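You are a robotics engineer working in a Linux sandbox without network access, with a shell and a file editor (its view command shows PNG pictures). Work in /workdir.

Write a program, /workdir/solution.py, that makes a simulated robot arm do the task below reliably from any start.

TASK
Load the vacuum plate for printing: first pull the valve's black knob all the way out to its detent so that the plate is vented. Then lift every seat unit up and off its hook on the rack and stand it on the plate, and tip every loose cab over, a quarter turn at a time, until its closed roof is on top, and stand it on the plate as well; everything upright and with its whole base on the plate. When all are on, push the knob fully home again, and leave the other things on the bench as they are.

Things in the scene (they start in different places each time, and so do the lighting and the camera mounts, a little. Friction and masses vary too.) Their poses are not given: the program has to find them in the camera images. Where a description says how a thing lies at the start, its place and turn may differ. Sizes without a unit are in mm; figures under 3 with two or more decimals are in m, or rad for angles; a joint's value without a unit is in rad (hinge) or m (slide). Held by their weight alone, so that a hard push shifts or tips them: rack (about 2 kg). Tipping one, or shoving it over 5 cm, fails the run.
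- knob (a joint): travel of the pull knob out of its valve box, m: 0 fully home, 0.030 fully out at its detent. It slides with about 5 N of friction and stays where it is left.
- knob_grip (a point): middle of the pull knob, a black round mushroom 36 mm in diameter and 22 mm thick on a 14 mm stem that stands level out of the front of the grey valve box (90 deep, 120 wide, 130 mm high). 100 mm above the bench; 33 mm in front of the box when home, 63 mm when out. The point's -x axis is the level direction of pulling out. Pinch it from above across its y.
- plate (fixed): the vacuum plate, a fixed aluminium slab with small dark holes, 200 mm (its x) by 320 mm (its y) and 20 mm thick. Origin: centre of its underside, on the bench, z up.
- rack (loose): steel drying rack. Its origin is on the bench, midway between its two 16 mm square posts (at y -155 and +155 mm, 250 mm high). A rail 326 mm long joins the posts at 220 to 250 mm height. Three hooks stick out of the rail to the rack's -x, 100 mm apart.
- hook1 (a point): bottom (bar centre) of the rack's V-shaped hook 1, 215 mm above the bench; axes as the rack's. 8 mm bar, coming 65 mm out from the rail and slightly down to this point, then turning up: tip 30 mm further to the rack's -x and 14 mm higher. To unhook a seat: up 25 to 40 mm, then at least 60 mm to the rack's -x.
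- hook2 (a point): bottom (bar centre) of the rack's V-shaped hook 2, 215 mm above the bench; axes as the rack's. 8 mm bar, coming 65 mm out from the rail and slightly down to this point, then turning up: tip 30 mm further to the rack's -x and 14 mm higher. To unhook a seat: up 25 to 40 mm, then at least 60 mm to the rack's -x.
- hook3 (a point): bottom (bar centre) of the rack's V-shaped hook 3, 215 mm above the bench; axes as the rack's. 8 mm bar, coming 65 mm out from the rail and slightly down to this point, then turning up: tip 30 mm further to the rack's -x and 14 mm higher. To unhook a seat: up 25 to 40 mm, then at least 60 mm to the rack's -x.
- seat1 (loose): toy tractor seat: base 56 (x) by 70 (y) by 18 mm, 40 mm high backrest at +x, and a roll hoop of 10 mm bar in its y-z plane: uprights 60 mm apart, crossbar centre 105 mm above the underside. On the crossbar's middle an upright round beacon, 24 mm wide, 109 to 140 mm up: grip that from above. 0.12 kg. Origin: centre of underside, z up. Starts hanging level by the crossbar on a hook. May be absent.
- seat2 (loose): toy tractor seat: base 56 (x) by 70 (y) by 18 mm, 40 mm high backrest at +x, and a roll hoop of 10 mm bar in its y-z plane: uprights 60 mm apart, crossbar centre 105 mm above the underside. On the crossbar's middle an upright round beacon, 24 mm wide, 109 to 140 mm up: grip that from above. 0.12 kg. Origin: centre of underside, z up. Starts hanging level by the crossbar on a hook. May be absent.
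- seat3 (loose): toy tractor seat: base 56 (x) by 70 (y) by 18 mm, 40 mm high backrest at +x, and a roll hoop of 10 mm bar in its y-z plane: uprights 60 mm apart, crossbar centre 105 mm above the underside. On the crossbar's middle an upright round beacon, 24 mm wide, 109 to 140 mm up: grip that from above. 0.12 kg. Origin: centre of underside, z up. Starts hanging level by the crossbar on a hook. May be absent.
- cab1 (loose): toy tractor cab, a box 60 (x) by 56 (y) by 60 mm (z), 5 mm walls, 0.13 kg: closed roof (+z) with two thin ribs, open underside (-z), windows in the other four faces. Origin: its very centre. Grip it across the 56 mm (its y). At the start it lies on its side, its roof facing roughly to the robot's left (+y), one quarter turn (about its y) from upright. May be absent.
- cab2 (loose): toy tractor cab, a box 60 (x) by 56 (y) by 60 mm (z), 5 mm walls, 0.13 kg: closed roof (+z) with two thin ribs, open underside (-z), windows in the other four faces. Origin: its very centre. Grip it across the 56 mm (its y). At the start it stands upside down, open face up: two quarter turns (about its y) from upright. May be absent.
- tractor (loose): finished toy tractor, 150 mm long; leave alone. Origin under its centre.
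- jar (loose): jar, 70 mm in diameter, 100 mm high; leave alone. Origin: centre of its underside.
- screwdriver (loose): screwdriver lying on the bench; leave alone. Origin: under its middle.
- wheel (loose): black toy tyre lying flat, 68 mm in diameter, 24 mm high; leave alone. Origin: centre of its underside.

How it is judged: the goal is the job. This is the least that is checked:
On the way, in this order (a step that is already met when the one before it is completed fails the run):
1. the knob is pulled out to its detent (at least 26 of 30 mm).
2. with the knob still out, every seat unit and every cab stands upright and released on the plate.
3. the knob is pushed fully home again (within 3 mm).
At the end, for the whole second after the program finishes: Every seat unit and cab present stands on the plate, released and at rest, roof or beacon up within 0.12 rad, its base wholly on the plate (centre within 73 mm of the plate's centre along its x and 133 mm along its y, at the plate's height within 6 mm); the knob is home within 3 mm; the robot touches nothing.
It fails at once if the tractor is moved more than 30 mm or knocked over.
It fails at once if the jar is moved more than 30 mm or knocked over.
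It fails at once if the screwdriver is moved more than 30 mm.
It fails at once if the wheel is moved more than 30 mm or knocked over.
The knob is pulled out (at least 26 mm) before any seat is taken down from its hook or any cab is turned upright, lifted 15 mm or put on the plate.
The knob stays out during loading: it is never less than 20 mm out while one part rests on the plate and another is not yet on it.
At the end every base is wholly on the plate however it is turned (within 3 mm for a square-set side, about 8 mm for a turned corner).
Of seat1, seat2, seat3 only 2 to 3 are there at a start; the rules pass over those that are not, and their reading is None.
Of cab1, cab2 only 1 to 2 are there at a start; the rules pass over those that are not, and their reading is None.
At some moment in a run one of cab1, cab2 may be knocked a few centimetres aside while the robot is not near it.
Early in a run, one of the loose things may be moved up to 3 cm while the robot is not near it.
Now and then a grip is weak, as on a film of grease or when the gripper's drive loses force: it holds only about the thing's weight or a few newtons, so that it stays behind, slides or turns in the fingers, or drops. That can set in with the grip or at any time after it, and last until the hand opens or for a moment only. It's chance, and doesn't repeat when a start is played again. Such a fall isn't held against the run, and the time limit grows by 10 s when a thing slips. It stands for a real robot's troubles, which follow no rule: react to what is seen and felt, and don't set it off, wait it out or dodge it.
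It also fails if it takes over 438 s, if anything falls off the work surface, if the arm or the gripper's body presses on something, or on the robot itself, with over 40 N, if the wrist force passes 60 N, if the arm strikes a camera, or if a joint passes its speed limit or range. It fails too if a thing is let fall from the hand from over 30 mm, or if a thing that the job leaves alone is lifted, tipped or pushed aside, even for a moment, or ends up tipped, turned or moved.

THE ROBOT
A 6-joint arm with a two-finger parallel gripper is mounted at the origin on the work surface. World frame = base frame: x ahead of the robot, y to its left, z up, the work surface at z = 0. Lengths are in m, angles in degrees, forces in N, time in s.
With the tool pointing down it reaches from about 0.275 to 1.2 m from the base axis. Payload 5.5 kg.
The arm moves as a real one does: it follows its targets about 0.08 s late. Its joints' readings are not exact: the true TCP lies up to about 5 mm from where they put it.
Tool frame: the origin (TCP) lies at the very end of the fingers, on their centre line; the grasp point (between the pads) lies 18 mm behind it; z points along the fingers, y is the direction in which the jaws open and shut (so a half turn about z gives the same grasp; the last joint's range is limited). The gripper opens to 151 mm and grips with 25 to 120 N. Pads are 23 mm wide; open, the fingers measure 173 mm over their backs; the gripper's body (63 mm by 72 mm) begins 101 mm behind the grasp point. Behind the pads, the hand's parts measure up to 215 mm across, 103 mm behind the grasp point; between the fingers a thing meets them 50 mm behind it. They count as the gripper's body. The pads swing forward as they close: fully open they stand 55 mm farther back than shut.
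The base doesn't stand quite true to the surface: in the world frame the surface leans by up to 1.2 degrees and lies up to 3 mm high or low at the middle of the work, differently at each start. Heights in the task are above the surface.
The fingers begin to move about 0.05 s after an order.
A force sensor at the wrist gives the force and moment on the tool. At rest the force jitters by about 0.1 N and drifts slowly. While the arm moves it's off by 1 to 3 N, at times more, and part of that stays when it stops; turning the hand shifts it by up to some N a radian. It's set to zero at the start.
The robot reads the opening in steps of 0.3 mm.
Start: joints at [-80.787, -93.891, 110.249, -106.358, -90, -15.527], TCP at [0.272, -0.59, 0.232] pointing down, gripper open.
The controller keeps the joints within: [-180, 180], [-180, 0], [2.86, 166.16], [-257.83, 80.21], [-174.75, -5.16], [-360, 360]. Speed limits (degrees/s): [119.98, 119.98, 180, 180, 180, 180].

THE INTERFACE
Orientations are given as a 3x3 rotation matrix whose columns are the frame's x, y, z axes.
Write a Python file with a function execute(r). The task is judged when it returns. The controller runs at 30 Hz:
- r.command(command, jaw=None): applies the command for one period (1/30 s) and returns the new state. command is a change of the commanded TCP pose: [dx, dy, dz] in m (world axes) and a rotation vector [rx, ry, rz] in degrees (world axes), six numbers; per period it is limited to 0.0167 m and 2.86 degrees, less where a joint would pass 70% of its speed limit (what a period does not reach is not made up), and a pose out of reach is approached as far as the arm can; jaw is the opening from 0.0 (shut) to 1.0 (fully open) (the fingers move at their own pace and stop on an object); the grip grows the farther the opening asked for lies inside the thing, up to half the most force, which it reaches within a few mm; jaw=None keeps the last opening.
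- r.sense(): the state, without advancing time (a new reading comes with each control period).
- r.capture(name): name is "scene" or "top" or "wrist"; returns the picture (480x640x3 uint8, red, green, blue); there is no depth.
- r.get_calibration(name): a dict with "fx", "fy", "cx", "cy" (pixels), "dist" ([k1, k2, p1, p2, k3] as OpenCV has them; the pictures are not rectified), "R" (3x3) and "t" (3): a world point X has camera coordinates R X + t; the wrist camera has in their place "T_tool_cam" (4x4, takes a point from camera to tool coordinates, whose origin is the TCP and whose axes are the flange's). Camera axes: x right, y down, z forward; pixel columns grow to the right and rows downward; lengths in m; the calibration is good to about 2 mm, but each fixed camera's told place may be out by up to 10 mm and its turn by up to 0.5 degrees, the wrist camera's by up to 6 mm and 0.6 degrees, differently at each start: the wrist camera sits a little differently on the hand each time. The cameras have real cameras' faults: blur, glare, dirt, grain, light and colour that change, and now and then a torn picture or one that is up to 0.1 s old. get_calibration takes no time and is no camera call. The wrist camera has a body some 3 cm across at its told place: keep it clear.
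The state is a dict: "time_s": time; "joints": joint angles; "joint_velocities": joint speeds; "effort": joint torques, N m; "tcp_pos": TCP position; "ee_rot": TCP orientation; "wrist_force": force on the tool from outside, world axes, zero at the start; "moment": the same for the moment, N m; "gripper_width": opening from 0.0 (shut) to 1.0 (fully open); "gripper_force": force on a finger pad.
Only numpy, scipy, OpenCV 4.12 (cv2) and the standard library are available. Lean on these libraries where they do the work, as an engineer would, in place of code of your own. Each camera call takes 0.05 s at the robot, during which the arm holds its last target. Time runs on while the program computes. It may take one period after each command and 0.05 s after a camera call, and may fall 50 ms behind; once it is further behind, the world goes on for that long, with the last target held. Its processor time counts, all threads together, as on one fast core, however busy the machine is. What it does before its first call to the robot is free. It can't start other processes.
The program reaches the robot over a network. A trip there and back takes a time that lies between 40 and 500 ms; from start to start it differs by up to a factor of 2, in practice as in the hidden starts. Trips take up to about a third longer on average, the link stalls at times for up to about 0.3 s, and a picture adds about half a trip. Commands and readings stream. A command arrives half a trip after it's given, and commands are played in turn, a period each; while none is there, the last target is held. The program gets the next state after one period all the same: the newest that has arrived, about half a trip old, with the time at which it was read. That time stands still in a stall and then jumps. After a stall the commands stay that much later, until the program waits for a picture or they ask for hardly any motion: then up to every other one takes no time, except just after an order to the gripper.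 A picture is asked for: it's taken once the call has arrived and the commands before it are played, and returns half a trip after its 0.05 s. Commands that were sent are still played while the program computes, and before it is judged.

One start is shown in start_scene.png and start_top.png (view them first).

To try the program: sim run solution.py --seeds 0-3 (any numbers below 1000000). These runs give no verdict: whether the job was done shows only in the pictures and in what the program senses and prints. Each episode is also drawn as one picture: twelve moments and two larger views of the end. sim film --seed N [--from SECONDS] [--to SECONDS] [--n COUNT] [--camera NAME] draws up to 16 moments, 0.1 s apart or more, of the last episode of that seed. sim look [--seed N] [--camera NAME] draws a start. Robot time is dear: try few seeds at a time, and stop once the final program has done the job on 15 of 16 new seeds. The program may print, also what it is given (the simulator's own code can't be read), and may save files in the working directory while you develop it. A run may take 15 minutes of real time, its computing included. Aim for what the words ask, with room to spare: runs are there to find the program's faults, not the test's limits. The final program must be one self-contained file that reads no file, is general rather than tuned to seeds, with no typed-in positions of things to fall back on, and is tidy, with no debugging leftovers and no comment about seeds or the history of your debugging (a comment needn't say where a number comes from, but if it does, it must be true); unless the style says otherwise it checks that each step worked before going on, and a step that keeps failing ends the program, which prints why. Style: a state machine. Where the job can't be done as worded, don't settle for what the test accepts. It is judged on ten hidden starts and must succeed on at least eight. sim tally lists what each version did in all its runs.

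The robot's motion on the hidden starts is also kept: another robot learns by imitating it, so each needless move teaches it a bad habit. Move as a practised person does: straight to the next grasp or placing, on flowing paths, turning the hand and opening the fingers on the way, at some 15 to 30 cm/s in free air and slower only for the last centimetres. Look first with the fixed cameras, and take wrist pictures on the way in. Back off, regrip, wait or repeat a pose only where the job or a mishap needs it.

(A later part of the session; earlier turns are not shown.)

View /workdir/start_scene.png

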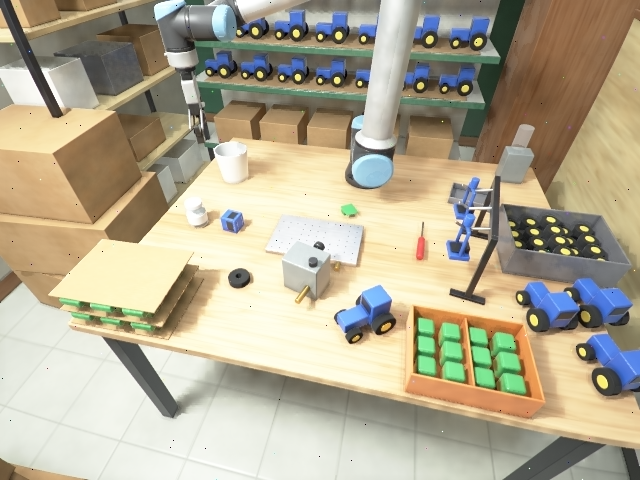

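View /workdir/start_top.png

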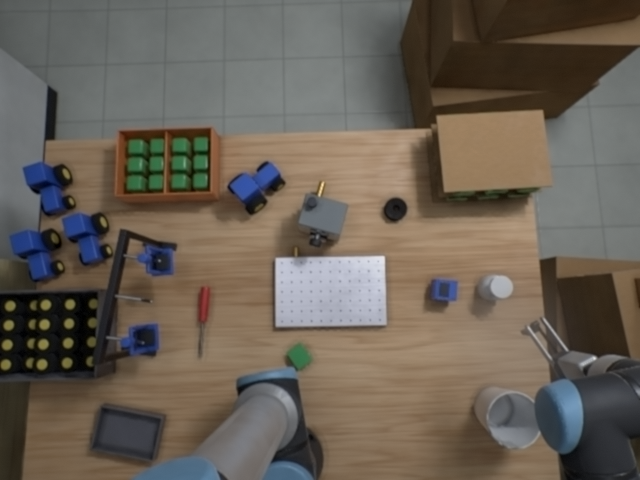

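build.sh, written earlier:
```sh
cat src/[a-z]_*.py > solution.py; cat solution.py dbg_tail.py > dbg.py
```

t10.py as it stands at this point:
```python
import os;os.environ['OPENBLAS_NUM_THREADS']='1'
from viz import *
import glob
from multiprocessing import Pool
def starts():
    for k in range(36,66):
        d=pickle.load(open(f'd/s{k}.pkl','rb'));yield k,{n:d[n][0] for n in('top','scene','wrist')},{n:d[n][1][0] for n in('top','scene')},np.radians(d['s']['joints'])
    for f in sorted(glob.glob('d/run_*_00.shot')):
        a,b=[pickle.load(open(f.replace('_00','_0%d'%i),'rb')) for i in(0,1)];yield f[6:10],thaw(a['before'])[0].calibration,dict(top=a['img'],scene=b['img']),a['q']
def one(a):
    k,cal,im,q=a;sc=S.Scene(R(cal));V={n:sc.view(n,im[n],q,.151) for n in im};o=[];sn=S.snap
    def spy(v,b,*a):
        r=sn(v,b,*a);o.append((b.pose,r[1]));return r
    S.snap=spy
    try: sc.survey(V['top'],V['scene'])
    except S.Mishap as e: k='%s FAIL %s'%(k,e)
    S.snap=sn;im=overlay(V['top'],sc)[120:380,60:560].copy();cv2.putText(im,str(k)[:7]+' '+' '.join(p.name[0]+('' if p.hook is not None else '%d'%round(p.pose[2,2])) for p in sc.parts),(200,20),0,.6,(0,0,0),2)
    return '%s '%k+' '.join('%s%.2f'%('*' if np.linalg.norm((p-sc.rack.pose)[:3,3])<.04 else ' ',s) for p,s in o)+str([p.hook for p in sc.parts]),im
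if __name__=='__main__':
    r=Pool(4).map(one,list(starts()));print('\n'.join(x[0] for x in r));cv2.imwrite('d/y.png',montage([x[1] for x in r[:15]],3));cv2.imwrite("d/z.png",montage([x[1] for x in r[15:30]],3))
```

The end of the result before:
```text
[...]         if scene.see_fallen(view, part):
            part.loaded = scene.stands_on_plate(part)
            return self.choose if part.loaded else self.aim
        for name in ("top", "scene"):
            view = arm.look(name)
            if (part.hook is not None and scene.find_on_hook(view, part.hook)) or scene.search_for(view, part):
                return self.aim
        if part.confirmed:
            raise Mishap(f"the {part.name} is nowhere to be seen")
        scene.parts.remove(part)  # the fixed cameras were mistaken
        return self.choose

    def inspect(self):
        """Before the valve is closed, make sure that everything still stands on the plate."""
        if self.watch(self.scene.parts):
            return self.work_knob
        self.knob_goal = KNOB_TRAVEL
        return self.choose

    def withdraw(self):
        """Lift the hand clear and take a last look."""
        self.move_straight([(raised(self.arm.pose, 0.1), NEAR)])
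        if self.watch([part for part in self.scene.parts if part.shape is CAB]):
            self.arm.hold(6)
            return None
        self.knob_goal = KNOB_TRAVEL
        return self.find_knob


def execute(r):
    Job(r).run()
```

```bash
cd /workdir && cat viz.py ed.py build.sh; cat > t12.py <<'E'
import os;os.environ['OPENBLAS_NUM_THREADS']='1'
from viz import *
import sys
out=[]
for k in eval(sys.argv[1]):
    d=pickle.load(open(f'd/s{k}.pkl','rb'));cal={n:d[n][0] for n in('top','scene','wrist')};q=np.radians(d['s']['joints'])
    sc=S.Scene(R(cal))
    for n in ('top','scene'):
        v=sc.view(n,d[n][1][0],q,.151)
        c=v.colours
        out.append(np.ascontiguousarray(d[n][1][0][...,::-1]))
        out.append((np.dstack([c[S.BLUE],c[S.GREY]*.6,c[S.BLACK]])*255).astype(np.uint8))
cv2.imwrite('d/y.png',montage(out,4))
E
timeout 100 python3 t12.py "[55,65,39]"
```

View /workdir/d/y.png

```text
import cv2,numpy as np,solution as S
def overlay(view,sc,scale=1,bodies=None):
    im=view.image;im=(255*(im/np.percentile(im,97)).clip(0,1)**.75).astype(np.uint8)[:,:,::-1].copy()
    im[view.free==0]=im[view.free==0]*.6+(0,40,0)
    im=cv2.resize(im,None,fx=scale,fy=scale,interpolation=cv2.INTER_CUBIC)
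    B=[b for b in sc.bodies if b.chain]
    for b in bodies or B:
        if b.shape in(S.PLATE,S.KNOB,S.VALVE,S.SEAT,S.CAB):
            o=S.outline_of(view,b,B);P=S.apply(b.pose,o.points)
            if b.shape is S.PLATE:P=np.vstack([P,S.apply(b.pose,S.PLATE_HOLES)])
            if len(P):
              for u in view.project(P): cv2.circle(im,((u+.5)*scale-.5).clip(-9999,9999).round().astype(int),int(scale>1.5),(0,0,255),-1)
        else:
            for p in S.moved(b.shape,b.pose):
                cv2.polylines(im,[cv2.convexHull(((view.project(p.corners)+.5)*scale).clip(-9999,9999).astype(np.int32))],True,(0,255,255),1)
    return im
def montage(ims,n):
    ims=list(ims)
    while len(ims)%n: ims.append(ims[0]*0)
    return np.vstack([np.hstack(ims[i:i+n]) for i in range(0,len(ims),n)])
class R:
    def __init__(s,cal):s.cal=cal
    def get_calibration(s,n):return s.cal[n]
import pickle,io
class U(pickle.Unpickler):
    def persistent_load(s,k): return getattr(S,k)
def thaw(b): return U(io.BytesIO(b)).load()
def shots(n): 
    import glob
    return [pickle.load(open(f,'rb')) for f in sorted(glob.glob(f'd/run_{n}_*.shot'))]
_th=thaw
def thaw(b):
    sc,part,ih=_th(b)
    if hasattr(sc,'tractors'): sc.bystanders=sc.tractors
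    for p in sc.parts: p.cleared=getattr(p,"cleared",False)
    for p in sc.parts+([part] if part else []): p.balance=S.Z*(0.03 if p.shape is S.SEAT else 0)
    return sc,part,ih
SUP=[];_r=S.refine
def _rf(*a,**k):
    x=_r(*a,**k);SUP.append(round(float(x),2));return x
S.refine=_rf
def sub(f,a,b):
    f='src/'+f;s=open(f).read();assert a in s,a;open(f,'w').write(s.replace(a,b))
def between(f,a,b,new):
    f='src/'+f;s=open(f).read();i=s.index(a);j=s.index(b,i) if b else len(s);open(f,'w').write(s[:i]+new+s[j:])
A,B,V,D,P,M,J='a_geometry.py b_shapes.py c_vision.py d_scene.py e_plan.py f_arm.py g_job.py'.split()
cat src/[a-z]_*.py > solution.py; cat solution.py dbg_tail.py > dbg.py
cat dbg.py inj_tail.py > inj.py
```

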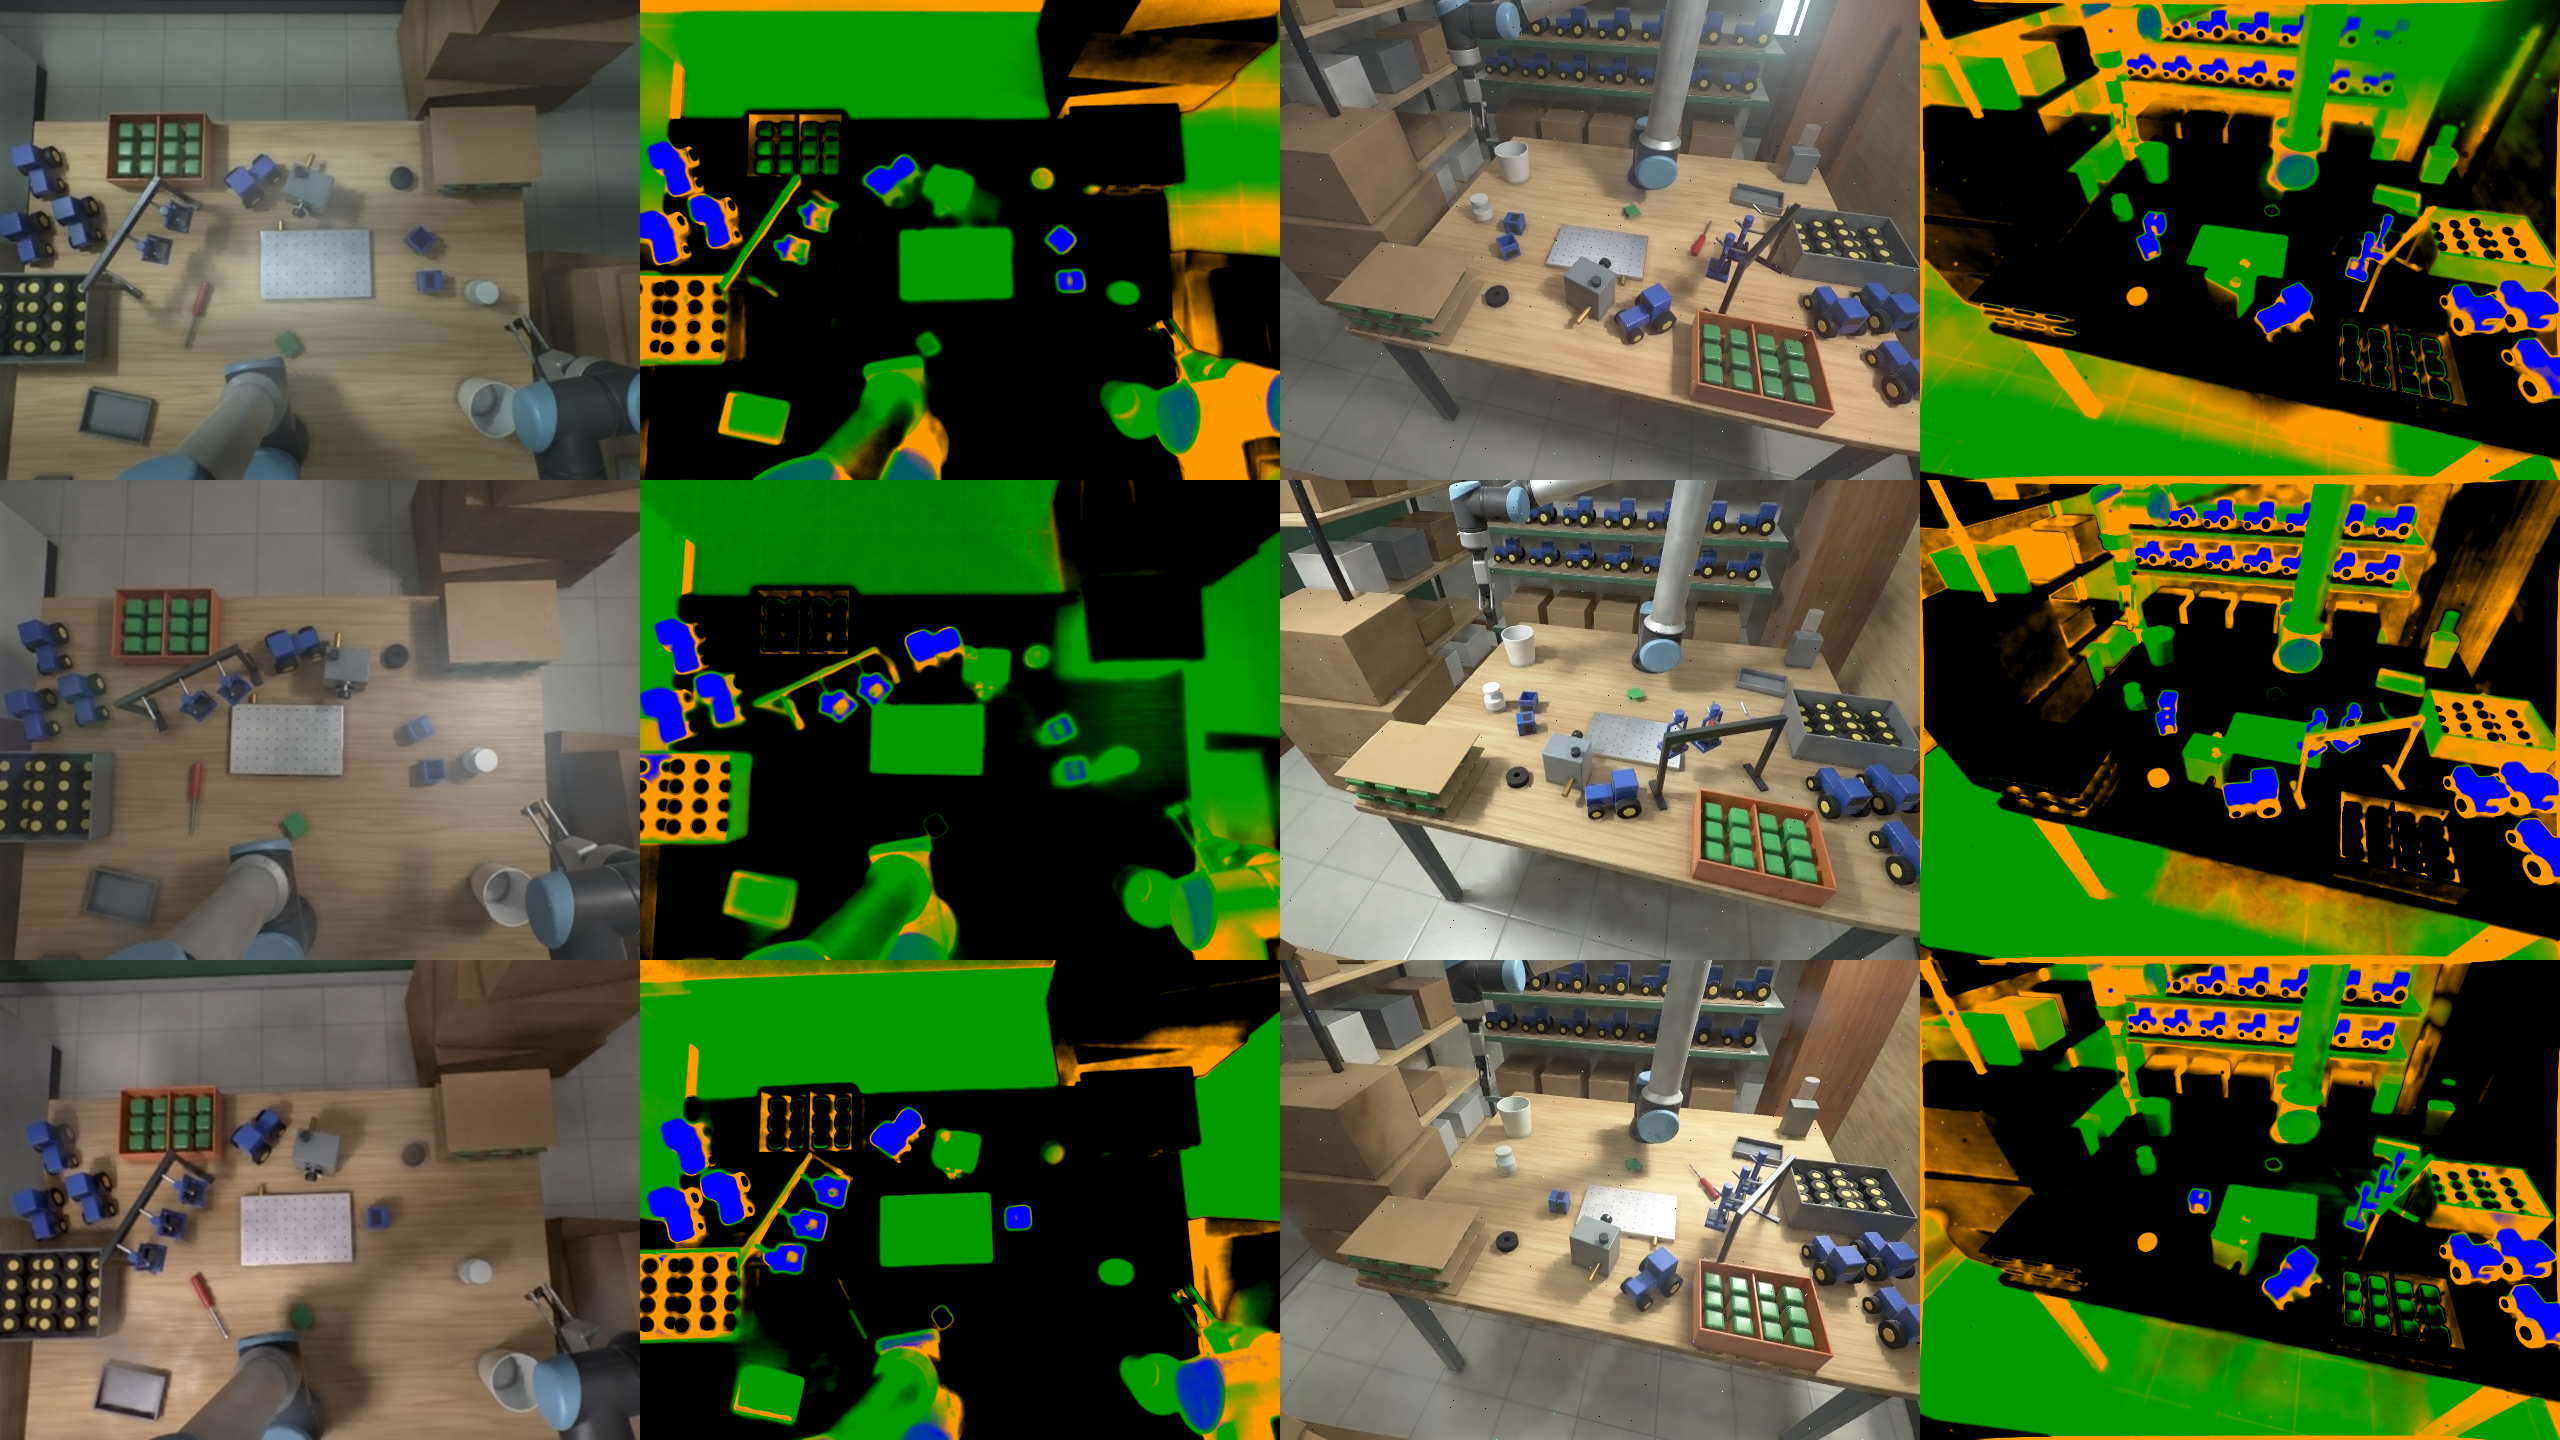

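```bash
cd /workdir && cp -r src src_v11 && cat > t13.py <<'E'
import os;os.environ['OPENBLAS_NUM_THREADS']='1'
from viz import *
import sys
out=[]
def blue(v,im):
    red,green,blue=cv2.split(cv2.log(np.maximum(im,0)+.06*v.level+1));warmth,bl=red-blue,blue-green
    r0,g0,b0=cv2.split(cv2.log(v.image+.06*v.level+1));sp=np.s_[140:400:4,100:540:4];w0=r0-b0
    usual=w0[sp][v.free[sp]>0];wood=(abs(w0[sp]-np.percentile(usual,70))<.05)&(v.free[sp]>0)
    ww,wb=(np.median(m[sp][wood]) for m in(w0,b0-g0))
    return S.ramp(bl-wb/2,.19,.35)*S.ramp(ww-warmth,.3,.5)
for k in eval(sys.argv[1]):
    d=pickle.load(open(f'd/s{k}.pkl','rb'));cal={n:d[n][0] for n in('top','scene','wrist')};q=np.radians(d['s']['joints'])
    sc=S.Scene(R(cal));n='top'
    v=sc.view(n,d[n][1][0],q,.151)
    dark=cv2.blur(cv2.erode(v.image.min(2),np.ones((91,91))),(61,61))
    row=[overlay(v,sc)]
    for im in (v.image,v.image-np.clip(.7*dark-.1*v.level,0,.4*v.level)[...,None],v.image-np.clip(.8*dark,0,.6*v.level)[...,None]):
        row.append(cv2.cvtColor((blue(v,im)*255).astype(np.uint8),cv2.COLOR_GRAY2BGR))
    out+=[r[130:350,70:540] for r in row]
cv2.imwrite('d/y.png',montage(out,4))
E
timeout 100 python3 t13.py "[55,65,39,40,41,3,12,20]"
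```

View /workdir/d/y.png

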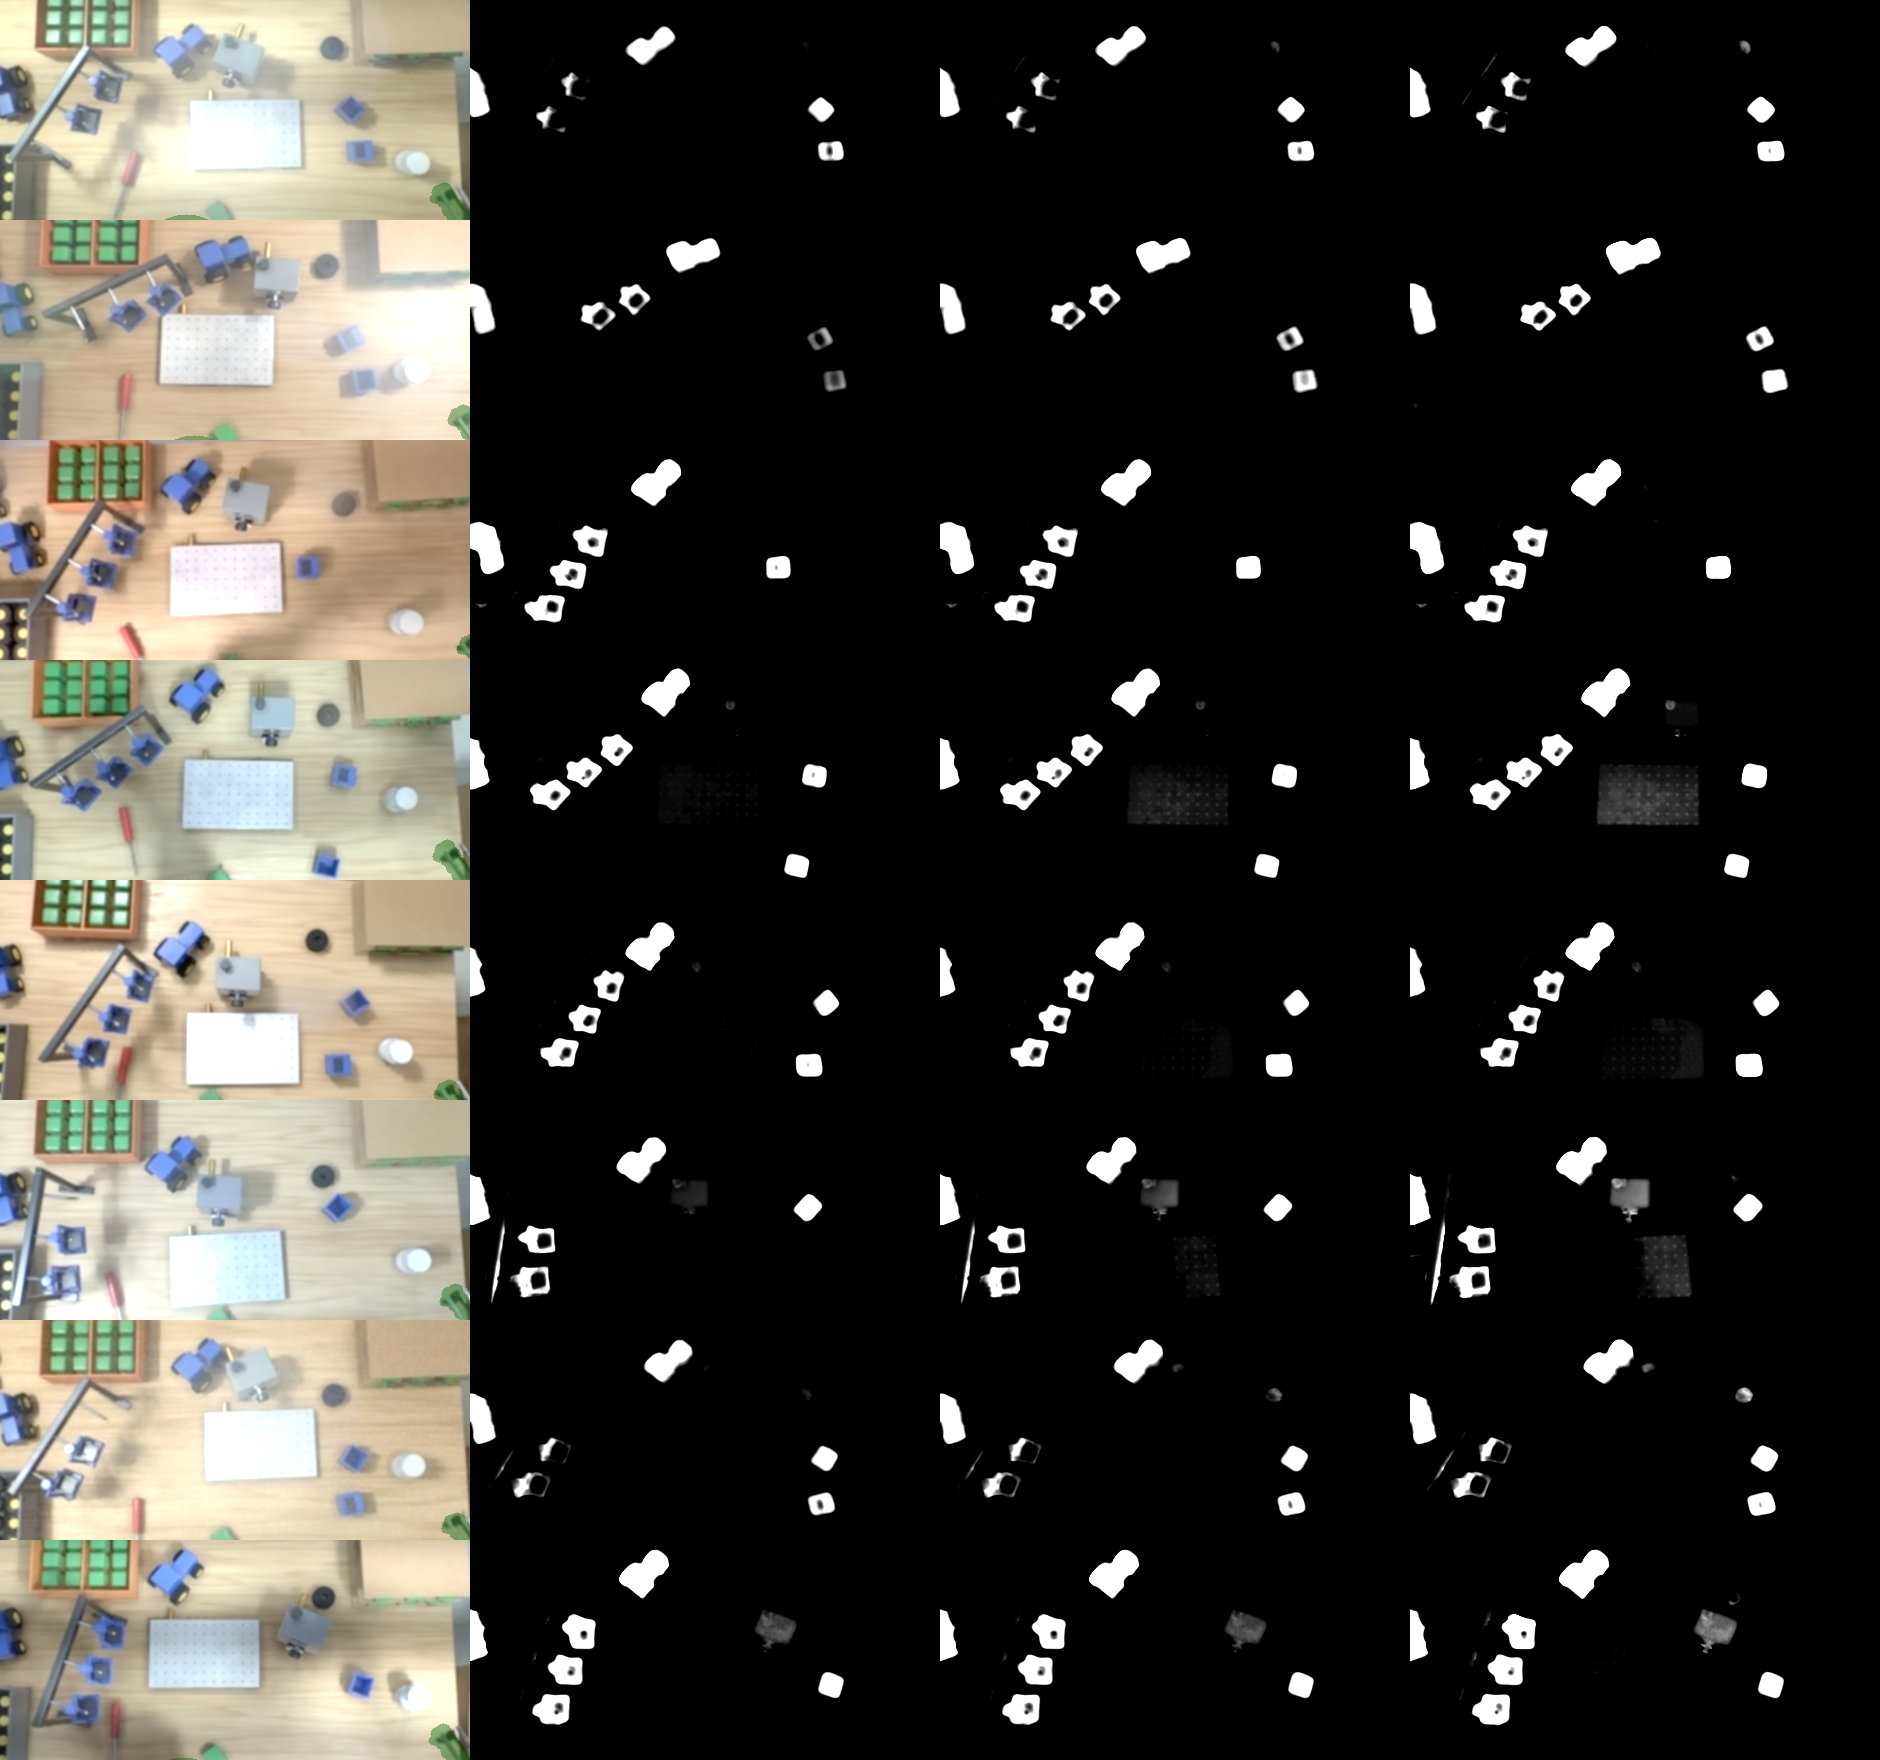

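```bash
cd /workdir && head -30 src/a_geometry.py; grep -n "WHEEL\|^JAR" -A1 src/b_shapes.py; cat > t14.py <<'E'
import os;os.environ['OPENBLAS_NUM_THREADS']='1'
from viz import *
import glob,sys,time
from multiprocessing import Pool
def starts():
    for f in sorted(glob.glob('d/s[0-9]*.pkl'),key=lambda f:int(f[3:-4])):
        d=pickle.load(open(f,'rb'))
        for j in range(min(2,len(d['top'][1]))):
            yield f[3:-4]+'.%d'%j,{n:d[n][0] for n in('top','scene','wrist')},{n:d[n][1][j] for n in('top','scene')},np.radians(d['s']['joints'])
    for f in sorted(glob.glob('d/run_*_00.shot')):
        a,b=[pickle.load(open(f.replace('_00','_0%d'%i),'rb')) for i in(0,1)];yield f[6:10],thaw(a['before'])[0].calibration,dict(top=a['img'],scene=b['img']),a['q']
def one(a):
    k,cal,im,q=a;sc=S.Scene(R(cal));V={n:sc.view(n,im[n],q,.151) for n in im};err='';t=time.process_time()
    try: sc.survey(V['top'],V['scene'])
    except S.Mishap as e: err=str(e)
    t=time.process_time()-t
    r={n:getattr(sc,n).pose for n in('plate','valve','rack','jar','wheel')};r['hooks']=[p.hook for p in sc.parts];r['cabs']=sorted([p.pose for p in sc.parts if p.shape is S.CAB],key=lambda p:p[0,3]);r['n']=len(sc.bystanders);r['err']=err;r['t']=t
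    im=overlay(V['top'],sc)[120:380,60:560].copy();cv2.putText(im,str(k)[:7]+' '+' '.join(p.name[0]+('' if p.hook is not None else '%d'%round(p.pose[2,2])) for p in sc.parts),(200,20),0,.6,(0,0,0),2)
    return k,r,im
if __name__=='__main__':
    res=Pool(4).map(one,list(starts()));print(len(res),'time',np.mean([r['t'] for k,r,i in res]))
    if sys.argv[1]=='save': pickle.dump({k:r for k,r,i in res},open('d/base.pkl','wb'));sys.exit()
    base=pickle.load(open('d/base.pkl','rb'));ims=[]
    for k,r,im in res:
        b=base.get(k)
        if b is None: ims.append(im);continue
        o=[n for n in('plate','valve','rack','jar','wheel') if np.linalg.norm((r[n]-b[n])[:3,3])>.012]+[n for n in('hooks','n','err') if r[n]!=b[n]]
        if len(r['cabs'])==len(b['cabs']) and any(np.linalg.norm((x-y)[:3,3])>.008 or abs(x[2,2]-y[2,2])>.5 or abs(x[:3,1]@y[:3,1])<.9 and abs(x[2,2])<.5 for x,y in zip(r['cabs'],b['cabs'])): o.append('cabs')
        if o or r['err']: print(k,o,r['err'],b['hooks'],r['hooks'],b['n'],r['n']);ims.append(im)
    if ims: cv2.imwrite('d/y.png',montage(ims[:24],4))
E
timeout 900 python3 t14.py save
```

```text
"""Load the vacuum plate: vent it, stand the seats and cabs on it, close the valve again.

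The fixed cameras find everything roughly; wrist pictures on the way in fit shape models to the
parts. One Kalman filter holds the parts' poses together with the errors of the cameras' mounts,
of the joint readings and of the base's lean, so every picture also improves the calibration.
Poses are 4x4 matrices in the bench's frame (the world frame with the lean taken out); lengths
are in m. The state machine is the class Job at the end of the file.
"""
from collections import Counter, namedtuple
from functools import cached_property
from itertools import product

import cv2
import numpy as np
from scipy.ndimage import convolve1d, maximum_filter
from scipy.spatial import ConvexHull, cKDTree
from scipy.spatial.transform import Rotation

cv2.setNumThreads(1)
MM = 1e-3
DEG = np.pi / 180
X, Y, Z = np.eye(3)
norm, inv = np.linalg.norm, np.linalg.inv


class Mishap(Exception):
    """A step did not work out; the state machine decides what to do about it."""


class NoPath(Mishap):
115:JAR = Shape(rod((0, 0, 0), (0, 0, 100), 35, WHITE))
116:WHEEL = Shape(rod((0, 0, 0), (0, 0, 24), 34, BLACK))
117-SCREWDRIVER = Shape(block((-55, 55), (-15, 15), (0, 28), GREY), block((55, 170), (-6, 6), (0, 18), GREY))
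89 time 0.8899196225393259
```

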